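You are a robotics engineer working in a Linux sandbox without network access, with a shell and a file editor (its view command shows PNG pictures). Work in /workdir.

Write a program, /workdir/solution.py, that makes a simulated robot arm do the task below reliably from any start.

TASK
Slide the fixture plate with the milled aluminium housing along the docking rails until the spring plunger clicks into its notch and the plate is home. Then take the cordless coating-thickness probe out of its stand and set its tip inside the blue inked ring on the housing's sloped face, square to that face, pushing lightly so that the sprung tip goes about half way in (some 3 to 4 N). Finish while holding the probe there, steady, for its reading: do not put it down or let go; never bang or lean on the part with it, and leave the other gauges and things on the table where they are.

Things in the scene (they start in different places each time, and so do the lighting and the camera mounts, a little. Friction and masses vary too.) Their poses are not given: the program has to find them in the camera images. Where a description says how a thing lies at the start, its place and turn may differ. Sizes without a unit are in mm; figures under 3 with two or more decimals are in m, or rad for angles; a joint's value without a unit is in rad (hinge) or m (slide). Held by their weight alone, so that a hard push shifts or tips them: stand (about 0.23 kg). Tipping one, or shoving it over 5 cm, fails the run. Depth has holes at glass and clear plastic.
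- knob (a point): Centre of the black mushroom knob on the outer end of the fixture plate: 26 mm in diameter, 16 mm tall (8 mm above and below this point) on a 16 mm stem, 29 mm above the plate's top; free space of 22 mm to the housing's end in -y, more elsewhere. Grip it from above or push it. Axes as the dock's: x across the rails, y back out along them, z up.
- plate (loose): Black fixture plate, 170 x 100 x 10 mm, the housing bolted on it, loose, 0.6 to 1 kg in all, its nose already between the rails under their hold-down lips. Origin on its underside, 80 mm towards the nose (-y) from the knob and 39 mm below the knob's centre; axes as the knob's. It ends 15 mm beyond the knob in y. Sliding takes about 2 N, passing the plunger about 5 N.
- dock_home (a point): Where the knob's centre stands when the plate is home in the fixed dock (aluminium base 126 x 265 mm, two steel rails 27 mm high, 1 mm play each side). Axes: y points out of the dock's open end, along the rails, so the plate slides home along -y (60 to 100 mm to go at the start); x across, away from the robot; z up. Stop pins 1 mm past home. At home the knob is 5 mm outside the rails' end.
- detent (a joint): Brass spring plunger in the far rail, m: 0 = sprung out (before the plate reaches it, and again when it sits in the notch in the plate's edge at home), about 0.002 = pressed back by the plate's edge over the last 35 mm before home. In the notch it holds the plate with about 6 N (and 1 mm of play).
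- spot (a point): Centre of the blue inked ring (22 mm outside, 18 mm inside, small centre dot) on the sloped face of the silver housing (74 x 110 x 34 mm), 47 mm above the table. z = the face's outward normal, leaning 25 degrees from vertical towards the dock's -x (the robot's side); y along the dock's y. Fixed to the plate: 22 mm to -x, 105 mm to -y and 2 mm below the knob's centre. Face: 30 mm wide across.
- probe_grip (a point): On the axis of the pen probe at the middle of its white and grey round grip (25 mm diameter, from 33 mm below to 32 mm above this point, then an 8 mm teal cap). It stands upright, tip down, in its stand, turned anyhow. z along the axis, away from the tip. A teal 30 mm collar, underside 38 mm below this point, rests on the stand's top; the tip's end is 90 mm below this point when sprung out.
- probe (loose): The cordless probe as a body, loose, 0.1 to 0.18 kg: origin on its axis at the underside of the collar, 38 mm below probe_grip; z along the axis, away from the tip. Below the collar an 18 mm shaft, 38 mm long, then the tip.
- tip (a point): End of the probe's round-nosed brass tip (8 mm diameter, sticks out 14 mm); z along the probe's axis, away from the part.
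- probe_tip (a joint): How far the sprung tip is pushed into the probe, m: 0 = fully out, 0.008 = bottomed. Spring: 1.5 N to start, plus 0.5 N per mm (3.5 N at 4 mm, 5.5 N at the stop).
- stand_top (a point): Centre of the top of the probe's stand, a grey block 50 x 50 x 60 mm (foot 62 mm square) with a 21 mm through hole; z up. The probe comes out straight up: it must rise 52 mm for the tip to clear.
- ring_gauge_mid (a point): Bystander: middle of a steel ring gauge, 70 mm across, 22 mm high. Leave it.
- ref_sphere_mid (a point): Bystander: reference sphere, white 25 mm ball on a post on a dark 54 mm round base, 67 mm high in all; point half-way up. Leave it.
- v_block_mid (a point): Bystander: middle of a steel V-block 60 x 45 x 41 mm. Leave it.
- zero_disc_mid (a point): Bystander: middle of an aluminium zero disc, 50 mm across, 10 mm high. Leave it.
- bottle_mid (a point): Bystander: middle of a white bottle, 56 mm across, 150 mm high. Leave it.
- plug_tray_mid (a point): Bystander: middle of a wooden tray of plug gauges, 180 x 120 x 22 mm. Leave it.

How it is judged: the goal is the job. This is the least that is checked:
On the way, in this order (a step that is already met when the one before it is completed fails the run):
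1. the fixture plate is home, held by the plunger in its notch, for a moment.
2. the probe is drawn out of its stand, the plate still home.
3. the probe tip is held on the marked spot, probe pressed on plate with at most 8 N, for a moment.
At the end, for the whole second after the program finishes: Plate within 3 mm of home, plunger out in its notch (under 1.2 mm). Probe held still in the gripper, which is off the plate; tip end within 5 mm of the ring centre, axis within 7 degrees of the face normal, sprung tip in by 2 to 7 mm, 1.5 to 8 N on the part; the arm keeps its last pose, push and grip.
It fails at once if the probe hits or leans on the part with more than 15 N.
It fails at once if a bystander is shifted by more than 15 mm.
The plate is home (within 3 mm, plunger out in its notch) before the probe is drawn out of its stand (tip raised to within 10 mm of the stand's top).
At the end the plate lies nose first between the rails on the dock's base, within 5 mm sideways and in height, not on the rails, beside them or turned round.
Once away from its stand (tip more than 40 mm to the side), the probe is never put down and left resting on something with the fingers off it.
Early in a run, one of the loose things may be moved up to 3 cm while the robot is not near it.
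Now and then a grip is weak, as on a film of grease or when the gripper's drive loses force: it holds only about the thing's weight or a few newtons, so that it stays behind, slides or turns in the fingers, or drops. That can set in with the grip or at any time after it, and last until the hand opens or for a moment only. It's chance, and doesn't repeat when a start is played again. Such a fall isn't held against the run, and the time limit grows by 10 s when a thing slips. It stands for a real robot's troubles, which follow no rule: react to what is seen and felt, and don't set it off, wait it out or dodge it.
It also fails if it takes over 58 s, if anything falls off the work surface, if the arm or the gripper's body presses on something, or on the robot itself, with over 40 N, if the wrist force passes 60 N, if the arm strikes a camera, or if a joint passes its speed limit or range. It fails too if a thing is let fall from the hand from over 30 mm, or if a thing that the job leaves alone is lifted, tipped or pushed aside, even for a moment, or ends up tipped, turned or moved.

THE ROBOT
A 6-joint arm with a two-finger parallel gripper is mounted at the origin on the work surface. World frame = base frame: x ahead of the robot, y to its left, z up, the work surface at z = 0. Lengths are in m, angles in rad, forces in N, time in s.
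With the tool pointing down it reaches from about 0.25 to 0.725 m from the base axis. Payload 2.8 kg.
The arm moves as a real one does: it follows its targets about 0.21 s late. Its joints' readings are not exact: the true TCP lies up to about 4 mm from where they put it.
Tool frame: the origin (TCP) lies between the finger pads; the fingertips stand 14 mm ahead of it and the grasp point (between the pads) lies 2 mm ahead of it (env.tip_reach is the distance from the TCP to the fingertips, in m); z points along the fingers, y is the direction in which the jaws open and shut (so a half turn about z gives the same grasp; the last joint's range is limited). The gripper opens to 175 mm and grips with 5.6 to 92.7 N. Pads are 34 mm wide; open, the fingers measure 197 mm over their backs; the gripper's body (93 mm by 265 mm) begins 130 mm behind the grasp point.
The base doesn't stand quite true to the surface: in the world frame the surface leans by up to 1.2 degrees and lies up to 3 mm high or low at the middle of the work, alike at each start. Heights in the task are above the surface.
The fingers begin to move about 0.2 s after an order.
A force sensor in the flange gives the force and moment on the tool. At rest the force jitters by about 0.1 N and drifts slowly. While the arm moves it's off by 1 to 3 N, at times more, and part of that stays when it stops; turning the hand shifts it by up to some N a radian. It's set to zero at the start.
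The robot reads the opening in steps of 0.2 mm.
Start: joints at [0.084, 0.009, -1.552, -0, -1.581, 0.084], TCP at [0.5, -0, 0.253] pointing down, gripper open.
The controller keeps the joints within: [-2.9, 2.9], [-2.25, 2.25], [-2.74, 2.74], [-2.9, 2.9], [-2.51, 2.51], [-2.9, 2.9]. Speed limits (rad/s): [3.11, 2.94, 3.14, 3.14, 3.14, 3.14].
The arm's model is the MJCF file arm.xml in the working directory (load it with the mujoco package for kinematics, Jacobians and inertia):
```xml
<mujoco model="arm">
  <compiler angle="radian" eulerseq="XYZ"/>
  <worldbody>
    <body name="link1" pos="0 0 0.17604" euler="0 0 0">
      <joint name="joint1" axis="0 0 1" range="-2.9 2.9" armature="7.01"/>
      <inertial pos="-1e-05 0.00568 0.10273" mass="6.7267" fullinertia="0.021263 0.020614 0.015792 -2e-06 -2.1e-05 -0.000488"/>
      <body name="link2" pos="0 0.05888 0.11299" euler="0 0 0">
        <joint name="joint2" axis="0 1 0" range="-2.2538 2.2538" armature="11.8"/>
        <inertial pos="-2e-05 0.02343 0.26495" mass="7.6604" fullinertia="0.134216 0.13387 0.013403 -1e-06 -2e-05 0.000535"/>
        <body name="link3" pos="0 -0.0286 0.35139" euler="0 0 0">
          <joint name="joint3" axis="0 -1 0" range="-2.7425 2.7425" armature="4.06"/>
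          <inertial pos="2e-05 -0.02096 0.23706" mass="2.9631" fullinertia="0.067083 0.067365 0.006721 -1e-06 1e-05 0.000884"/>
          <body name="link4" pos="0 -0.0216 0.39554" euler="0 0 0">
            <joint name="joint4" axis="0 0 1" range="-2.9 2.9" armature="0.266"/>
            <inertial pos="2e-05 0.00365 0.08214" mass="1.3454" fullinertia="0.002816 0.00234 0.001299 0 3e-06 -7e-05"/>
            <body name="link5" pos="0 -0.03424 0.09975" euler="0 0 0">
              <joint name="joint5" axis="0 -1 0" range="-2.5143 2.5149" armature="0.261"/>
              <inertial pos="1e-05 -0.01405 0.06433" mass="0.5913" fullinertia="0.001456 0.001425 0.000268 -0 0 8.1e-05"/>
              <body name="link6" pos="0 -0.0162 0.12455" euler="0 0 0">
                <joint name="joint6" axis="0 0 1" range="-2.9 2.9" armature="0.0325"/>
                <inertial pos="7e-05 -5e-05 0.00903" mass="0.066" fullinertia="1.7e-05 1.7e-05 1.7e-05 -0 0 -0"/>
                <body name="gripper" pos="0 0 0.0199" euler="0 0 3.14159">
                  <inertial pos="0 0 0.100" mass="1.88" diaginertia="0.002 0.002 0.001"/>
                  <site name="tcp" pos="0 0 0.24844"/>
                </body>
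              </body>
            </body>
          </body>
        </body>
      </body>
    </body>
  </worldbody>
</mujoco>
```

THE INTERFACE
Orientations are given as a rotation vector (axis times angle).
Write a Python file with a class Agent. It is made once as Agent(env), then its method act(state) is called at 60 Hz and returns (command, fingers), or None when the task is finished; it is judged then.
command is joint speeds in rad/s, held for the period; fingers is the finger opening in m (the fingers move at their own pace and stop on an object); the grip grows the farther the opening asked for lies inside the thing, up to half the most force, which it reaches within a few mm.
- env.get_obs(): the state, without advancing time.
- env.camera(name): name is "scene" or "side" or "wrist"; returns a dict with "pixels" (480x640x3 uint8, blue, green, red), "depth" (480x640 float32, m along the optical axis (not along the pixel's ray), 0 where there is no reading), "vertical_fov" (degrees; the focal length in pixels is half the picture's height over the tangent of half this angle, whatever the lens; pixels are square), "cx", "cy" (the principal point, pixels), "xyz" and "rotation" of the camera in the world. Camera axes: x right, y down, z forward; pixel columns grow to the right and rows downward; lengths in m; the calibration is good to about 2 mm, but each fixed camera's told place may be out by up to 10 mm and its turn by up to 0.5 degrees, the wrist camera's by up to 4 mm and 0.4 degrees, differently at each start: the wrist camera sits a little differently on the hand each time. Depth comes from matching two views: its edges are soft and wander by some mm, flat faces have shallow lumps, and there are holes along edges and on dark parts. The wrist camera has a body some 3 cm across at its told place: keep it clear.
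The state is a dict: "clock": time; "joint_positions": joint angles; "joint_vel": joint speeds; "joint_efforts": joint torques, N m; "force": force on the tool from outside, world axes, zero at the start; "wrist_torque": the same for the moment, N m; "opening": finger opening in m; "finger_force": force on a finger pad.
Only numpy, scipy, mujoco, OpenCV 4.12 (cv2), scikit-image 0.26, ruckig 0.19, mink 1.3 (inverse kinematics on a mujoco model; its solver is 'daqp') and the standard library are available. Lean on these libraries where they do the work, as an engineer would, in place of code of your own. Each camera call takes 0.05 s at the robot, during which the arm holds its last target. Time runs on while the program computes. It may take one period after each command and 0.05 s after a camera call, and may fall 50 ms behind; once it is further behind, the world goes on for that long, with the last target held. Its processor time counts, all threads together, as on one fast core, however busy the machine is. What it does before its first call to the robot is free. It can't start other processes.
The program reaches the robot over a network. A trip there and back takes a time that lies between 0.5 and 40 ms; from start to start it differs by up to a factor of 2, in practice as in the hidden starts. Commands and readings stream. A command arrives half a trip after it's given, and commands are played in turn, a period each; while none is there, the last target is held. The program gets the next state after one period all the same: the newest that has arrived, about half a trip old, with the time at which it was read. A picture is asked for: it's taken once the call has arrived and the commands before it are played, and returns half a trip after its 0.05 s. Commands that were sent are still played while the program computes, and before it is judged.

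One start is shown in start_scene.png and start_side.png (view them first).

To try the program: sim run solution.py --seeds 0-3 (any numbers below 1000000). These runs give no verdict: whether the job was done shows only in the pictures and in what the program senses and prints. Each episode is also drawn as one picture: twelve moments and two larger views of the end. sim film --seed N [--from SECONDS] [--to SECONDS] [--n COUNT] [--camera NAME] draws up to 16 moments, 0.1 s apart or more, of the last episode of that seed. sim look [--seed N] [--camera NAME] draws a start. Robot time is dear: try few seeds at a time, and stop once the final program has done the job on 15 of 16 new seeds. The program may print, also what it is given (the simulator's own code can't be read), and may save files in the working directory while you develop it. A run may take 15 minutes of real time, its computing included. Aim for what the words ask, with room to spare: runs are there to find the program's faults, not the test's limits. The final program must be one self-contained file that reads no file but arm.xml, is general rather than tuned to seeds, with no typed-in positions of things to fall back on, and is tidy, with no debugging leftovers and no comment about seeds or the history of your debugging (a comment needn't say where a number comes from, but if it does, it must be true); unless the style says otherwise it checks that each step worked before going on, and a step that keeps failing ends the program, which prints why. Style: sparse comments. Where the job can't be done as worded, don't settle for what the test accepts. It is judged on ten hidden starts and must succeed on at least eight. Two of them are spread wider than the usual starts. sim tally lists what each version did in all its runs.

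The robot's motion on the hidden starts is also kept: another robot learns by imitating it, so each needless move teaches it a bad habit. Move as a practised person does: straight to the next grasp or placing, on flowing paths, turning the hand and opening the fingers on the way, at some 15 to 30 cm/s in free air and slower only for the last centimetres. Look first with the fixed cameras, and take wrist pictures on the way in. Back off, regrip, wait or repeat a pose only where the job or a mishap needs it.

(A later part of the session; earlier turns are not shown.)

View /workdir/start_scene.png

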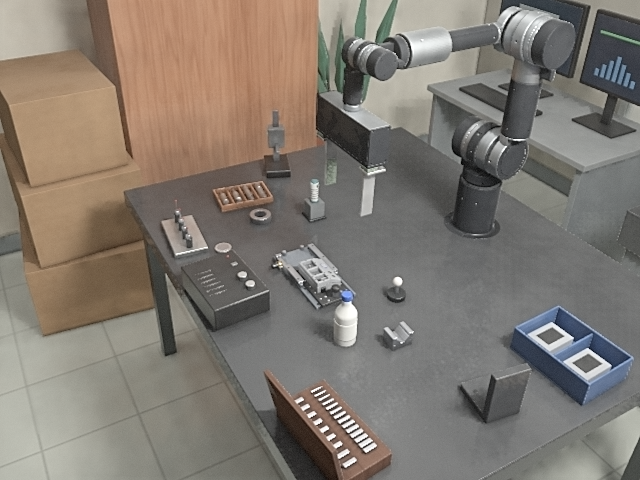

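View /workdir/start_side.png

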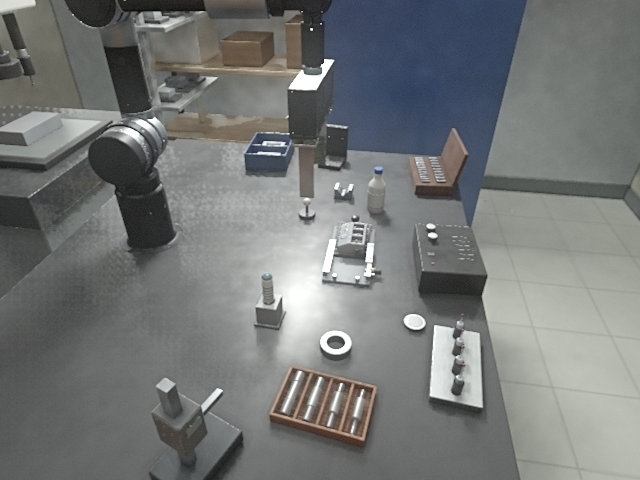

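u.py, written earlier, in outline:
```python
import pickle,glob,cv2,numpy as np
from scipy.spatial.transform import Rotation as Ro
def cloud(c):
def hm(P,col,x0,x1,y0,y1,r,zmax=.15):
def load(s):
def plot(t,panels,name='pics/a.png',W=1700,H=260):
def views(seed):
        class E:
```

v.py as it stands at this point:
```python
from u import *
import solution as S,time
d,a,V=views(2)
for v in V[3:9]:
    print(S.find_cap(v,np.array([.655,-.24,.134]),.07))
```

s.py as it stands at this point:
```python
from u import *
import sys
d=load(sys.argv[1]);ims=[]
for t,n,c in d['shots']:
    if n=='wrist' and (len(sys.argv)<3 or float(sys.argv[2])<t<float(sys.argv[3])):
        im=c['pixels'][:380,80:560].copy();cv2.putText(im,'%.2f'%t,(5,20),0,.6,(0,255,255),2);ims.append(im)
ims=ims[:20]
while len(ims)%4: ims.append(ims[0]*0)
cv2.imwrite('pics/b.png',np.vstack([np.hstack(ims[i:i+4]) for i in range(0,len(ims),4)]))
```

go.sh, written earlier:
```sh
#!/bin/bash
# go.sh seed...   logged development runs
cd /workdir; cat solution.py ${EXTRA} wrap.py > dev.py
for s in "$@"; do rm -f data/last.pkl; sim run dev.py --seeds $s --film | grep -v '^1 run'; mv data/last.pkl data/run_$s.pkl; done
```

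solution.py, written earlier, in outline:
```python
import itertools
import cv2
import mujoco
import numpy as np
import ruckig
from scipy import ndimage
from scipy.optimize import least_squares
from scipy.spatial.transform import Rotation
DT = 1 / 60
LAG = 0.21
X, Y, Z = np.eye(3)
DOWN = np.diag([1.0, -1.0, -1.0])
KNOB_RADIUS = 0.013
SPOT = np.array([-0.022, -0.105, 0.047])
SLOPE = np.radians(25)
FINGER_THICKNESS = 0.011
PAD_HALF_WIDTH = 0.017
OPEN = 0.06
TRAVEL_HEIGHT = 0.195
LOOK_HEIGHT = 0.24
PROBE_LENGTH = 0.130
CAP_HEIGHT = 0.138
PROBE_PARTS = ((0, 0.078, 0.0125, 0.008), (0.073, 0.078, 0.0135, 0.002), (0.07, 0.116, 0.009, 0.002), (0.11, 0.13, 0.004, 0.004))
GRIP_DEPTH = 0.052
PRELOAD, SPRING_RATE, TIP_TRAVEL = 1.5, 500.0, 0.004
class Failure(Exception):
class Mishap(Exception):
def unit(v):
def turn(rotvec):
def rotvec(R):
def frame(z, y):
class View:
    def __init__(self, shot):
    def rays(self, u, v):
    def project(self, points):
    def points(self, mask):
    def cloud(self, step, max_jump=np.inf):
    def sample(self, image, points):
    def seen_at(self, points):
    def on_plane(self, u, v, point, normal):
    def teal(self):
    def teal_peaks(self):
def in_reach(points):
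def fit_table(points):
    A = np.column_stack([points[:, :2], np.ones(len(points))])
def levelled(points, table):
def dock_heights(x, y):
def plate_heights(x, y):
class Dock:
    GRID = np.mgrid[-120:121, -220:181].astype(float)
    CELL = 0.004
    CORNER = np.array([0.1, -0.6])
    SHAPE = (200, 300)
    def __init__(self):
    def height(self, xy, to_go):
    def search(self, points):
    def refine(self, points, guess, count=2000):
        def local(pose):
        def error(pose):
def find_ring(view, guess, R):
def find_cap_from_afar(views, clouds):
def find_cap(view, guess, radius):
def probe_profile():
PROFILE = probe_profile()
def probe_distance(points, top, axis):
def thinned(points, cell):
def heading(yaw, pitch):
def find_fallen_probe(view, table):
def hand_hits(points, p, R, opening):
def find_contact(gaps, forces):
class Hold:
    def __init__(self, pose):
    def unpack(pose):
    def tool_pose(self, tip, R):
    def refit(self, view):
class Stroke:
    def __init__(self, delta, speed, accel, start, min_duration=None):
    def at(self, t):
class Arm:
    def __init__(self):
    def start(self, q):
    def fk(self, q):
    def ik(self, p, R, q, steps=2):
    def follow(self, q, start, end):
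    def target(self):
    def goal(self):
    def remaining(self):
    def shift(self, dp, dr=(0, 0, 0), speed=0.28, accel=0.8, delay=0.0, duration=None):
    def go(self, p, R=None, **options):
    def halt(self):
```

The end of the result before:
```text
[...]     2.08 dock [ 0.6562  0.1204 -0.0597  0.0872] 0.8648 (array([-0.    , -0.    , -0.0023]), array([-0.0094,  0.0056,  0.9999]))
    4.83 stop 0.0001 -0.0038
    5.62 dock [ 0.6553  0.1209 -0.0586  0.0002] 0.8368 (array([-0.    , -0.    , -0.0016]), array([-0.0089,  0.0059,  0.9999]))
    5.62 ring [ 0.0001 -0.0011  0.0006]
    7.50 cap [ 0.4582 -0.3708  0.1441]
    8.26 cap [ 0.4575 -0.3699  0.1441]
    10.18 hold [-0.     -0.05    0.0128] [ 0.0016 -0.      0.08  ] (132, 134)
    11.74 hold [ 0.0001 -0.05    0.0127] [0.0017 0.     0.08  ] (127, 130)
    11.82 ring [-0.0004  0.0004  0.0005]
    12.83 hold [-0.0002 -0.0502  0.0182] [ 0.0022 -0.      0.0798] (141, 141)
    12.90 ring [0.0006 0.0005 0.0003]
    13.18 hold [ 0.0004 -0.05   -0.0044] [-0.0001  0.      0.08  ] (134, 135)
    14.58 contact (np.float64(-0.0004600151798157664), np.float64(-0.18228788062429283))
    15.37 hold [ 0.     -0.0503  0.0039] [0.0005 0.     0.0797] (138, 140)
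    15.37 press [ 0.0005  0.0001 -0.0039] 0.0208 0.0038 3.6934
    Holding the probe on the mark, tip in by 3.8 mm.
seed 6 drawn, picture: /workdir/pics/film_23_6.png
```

```bash
cd /workdir; cat > v.py <<'E'
from u import *
import solution as S,time
d,a,V=views(2)
v=V[3];mask = cv2.morphologyEx(np.uint8(v.teal() > 8), cv2.MORPH_CLOSE, np.ones((3, 3), np.uint8))
mask = cv2.morphologyEx(mask, cv2.MORPH_OPEN, cv2.getStructuringElement(cv2.MORPH_ELLIPSE, (7, 7)))
for o in cv2.findContours(mask,0,1)[0]:
    (u,w),sz=cv2.minEnclosingCircle(o);z=v.depth[int(w),int(u)];A=cv2.contourArea(cv2.convexHull(o))
    print(u,w,sz,A/np.pi/sz**2,z,sz*z/v.f,np.sqrt(A/np.pi)*z/v.f,v.p+v.rays(np.array(u),np.array(w))*z)
E
python3 v.py
cat > drop.py <<'E'

_Real = Agent
class Agent(_Real):
    _t=None
    def act(s, st):
        r=super().act(st)
        if s.drawn and s._t is None:
            s._t=st['clock']+float(open('/workdir/delay.txt').read())
        if r is not None and s._t and s._t<st['clock']<s._t+0.25: return r[0],0.03
        return r
E
echo 0.8 > delay.txt; EXTRA=drop.py ./go.sh 7 | cut -c1-220
```

```text
470.5 136.0 17.007450103759766 0.40056509268793167 0.3349641 0.013526670539289815 0.008561058526730213 [ 0.6567 -0.2328  0.0844]
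515.0949096679688 131.84176635742188 20.432979583740234 0.9007835595430614 0.27898493 0.013535237904419753 0.01284624288074165 [ 0.655  -0.2427  0.1415]
seed 7: ran (25.73 s, 0.3 s of it while the program computed)
  peaks (forces smoothed over 0.04 s; joint_speed as a share of its limit): {'wrist_N': 10.06, 'joint_speed': 0.48}
  printed:
    0.00 survey [0.0001 0.0019 0.    ] [ 0.4524 -0.3394  0.134 ] [ 0.6219  0.182  -0.1331  0.0937] 0.7722
    2.24 dock [ 0.6222  0.1806 -0.1285  0.0966] 0.8781 (array([-0.    , -0.    , -0.0014]), array([-0.0067,  0.0082,  0.9999]))
    5.01 stop 0.0011 -0.0024
    5.79 dock [ 0.6227  0.1818 -0.1345  0.0006] 0.8558 (array([-0.    , -0.    , -0.0005]), array([-0.0058,  0.009 ,  0.9999]))
    5.79 ring [-0.0014 -0.0017 -0.0004]
    7.78 cap None
    8.28 cap [ 0.4646 -0.3476  0.1431]
    8.90 cap [ 0.4643 -0.3478  0.1424]
    10.83 hold [ 0.0001 -0.0495 -0.025 ] [-0.0031  0.      0.0804] (98, 105)
    At 12.2 s: the probe left the fingers.
    13.27 fallen (array([ 0.4027, -0.0935,  0.0175]), array([-0.7394,  0.6693, -0.0723]))
    13.64 fallen (array([ 0.3423, -0.0387,  0.0126]), array([ 0.7415, -0.6694,  0.0445]))
    14.01 fallen (array([ 0.4031, -0.0941,  0.0176]), array([-0.7352,  0.6739, -0.0723]))
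    14.38 fallen (array([ 0.3422, -0.0377,  0.0128]), array([ 0.7304, -0.6818,  0.0415]))
    14.75 fallen (array([ 0.3428, -0.0383,  0.013 ]), array([ 0.7295, -0.6829,  0.0391]))
    14.75 plan [ 0.3807 -0.0737  0.0233] [ 0.2132 -0.2059 -0.9551] 0.05 [-0.0526 -0.0055  1.309 ] -0.5236
    16.73 fallen (array([ 0.3441, -0.0371,  0.0146]), array([ 0.7344, -0.6775,  0.0407]))
    19.59 hold [-0.054  -0.007   1.3073] [ 0.0715 -0.      0.0269] (207, 224)
    20.84 hold [-0.0537 -0.0067  1.3086] [ 0.0718 -0.      0.027 ] (197, 210)
    20.91 ring [-0.0007  0.0007  0.0004]
    21.94 hold [-0.0534 -0.0067  1.3071] [ 0.0721 -0.      0.0272] (219, 228)
    22.01 ring [-0.0011  0.0005 -0.0008]
    22.27 hold [-0.0535 -0.0066  1.3088] [ 0.0721 -0.      0.027 ] (202, 222)
    23.55 contact (np.float64(0.0004769996291247561), np.float64(-3.0757420265903335))
    24.38 hold [-0.0527 -0.0062  1.3126] [ 0.073 -0.     0.027] (194, 211)
    24.38 press [ 0.0009 -0.0005 -0.0042] 0.3158 0.0039 2.8176
    Holding the probe on the mark, tip in by 3.9 mm.
seed 7 drawn, picture: /workdir/pics/film_24_7.png
```

```bash
cd /workdir; python3 s.py 7 10 30
```

View /workdir/pics/b.png

View /workdir/pics/film_24_7.png

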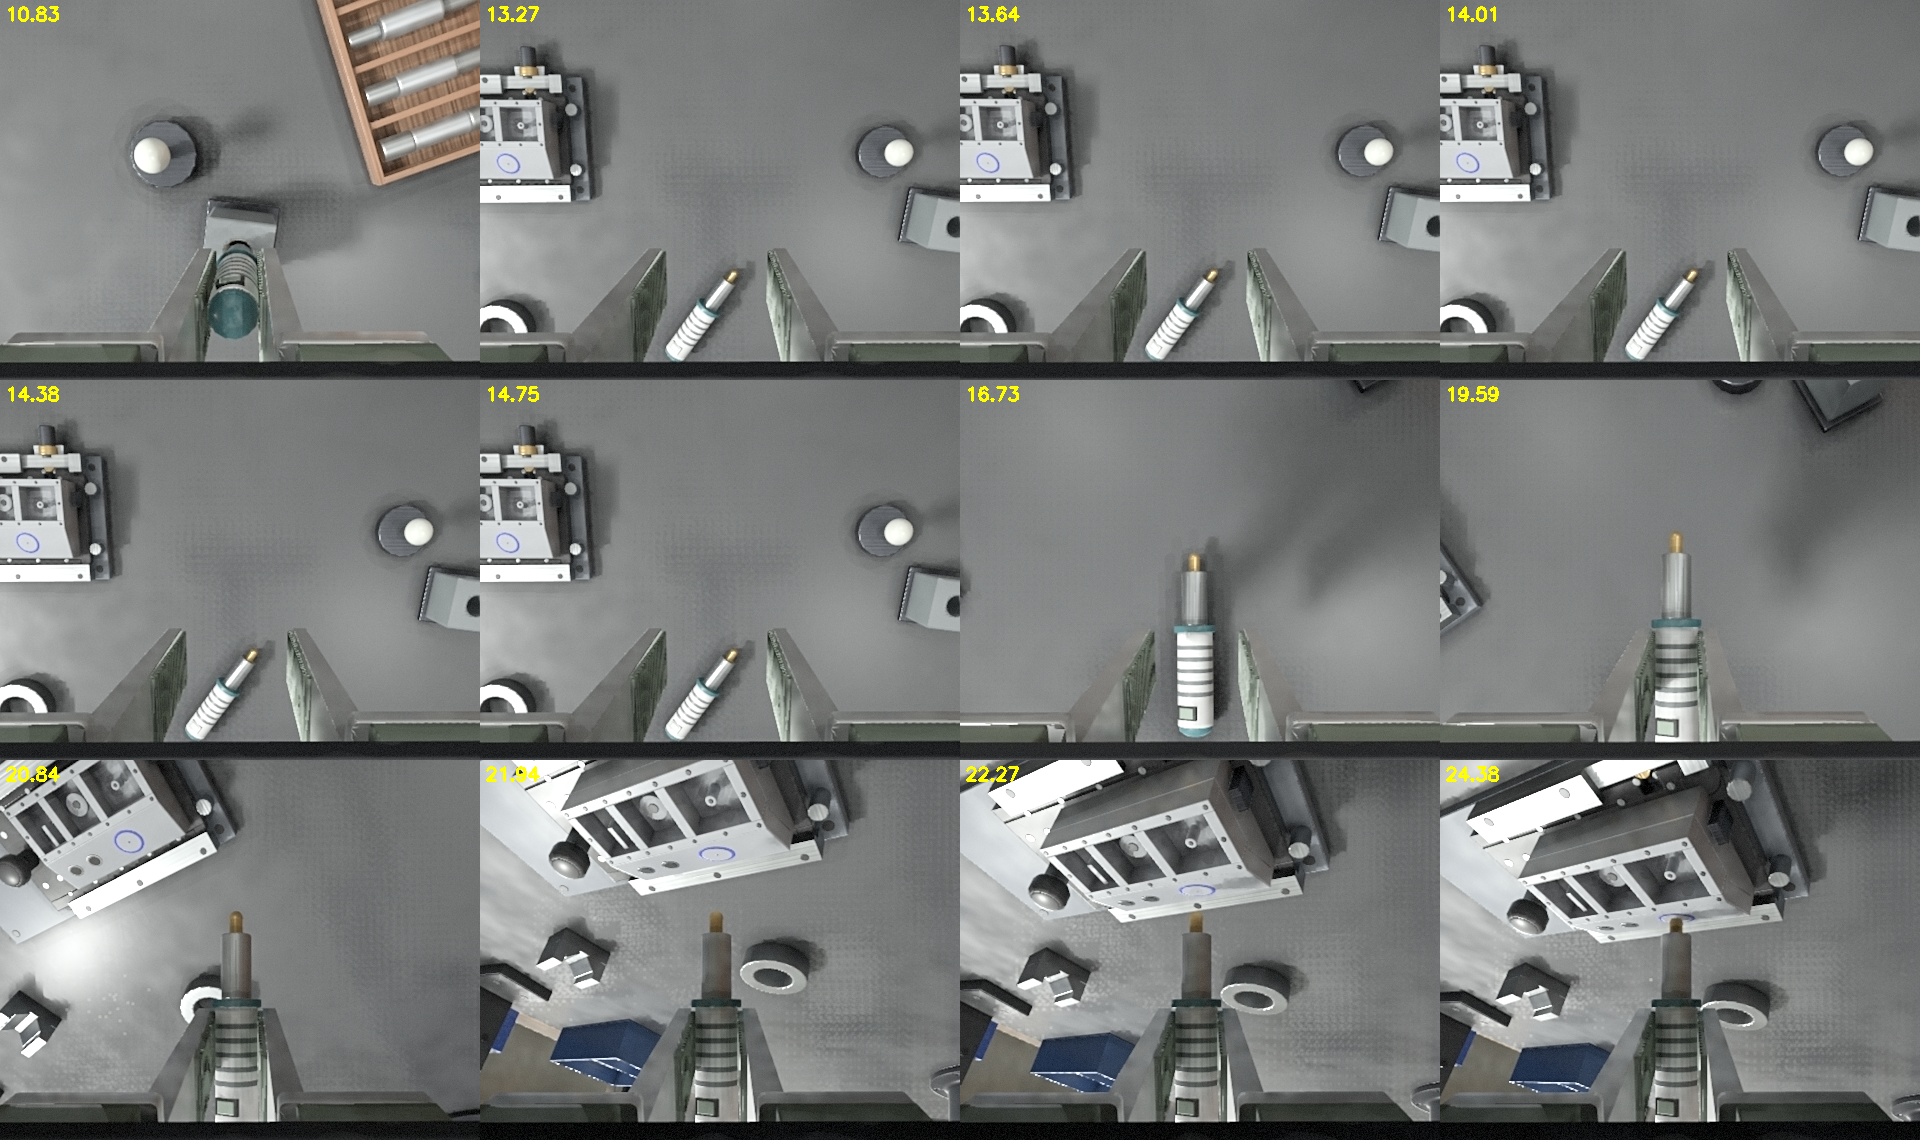

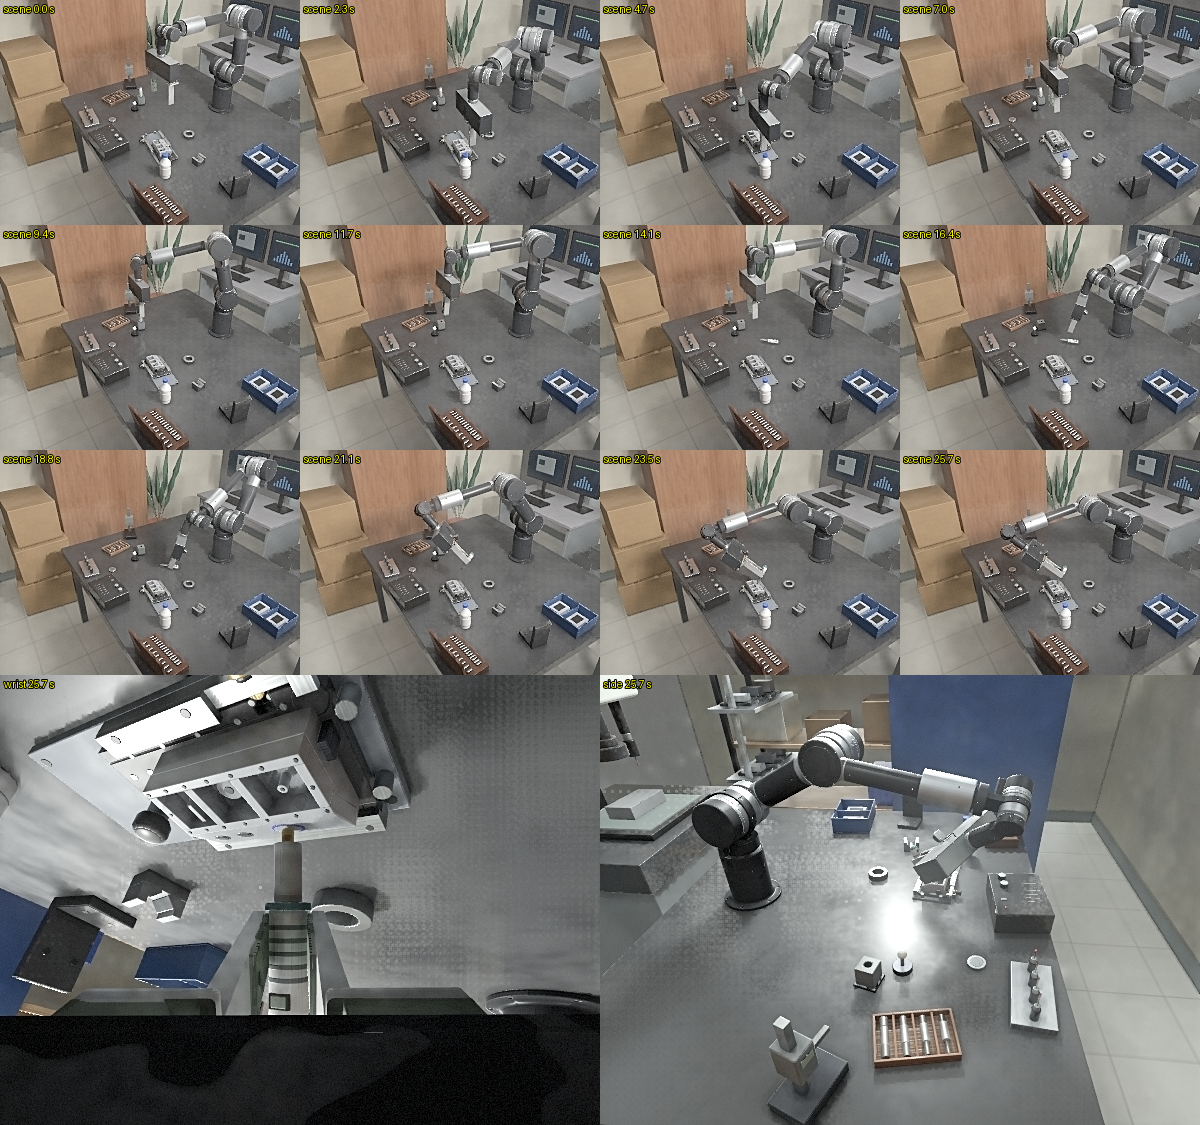

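```bash
cd /workdir; cat > v.py <<'E'
from u import *
import solution as S
out=[]
for seed,t0 in((7,10),(4,9.5),(4,12),(6,11),(5,12.6)):
    d,a,V=views(seed);v=[v for v in V if v.t>t0][0]
    c=cv2.resize(v.bgr[235:355,270:380],None,fx=3,fy=3,interpolation=cv2.INTER_CUBIC)
    T=(v.points(v.depth>0)-v.tool_p)@v.tool_R;col=v.bgr[v.depth>0]
    im=np.full((360,1400,3),60,np.uint8)
    m=(abs(T[:,1])<.006)&(abs(T[:,0])<.035)&(T[:,2]>-.06)&(T[:,2]<.06)
    T[:,0]+=.0125-np.sqrt(np.maximum(.0125**2-T[:,1]**2,0))
    for p,cc in zip(T[m],col[m]): cv2.circle(im,(int(700+p[2]*12000),int(210-p[0]*12000)),1,cc.tolist(),-1)
    for y in(210,60): cv2.line(im,(0,y),(1400,y),(0,0,255))
    for z in range(-50,60,10): cv2.line(im,(700+z*12,330),(700+z*12,340 if z else 360),(0,255,255))
    out.append(np.hstack([c,im]))
cv2.imwrite('pics/a.png',np.vstack(out))
E
python3 v.py
```

View /workdir/pics/a.png

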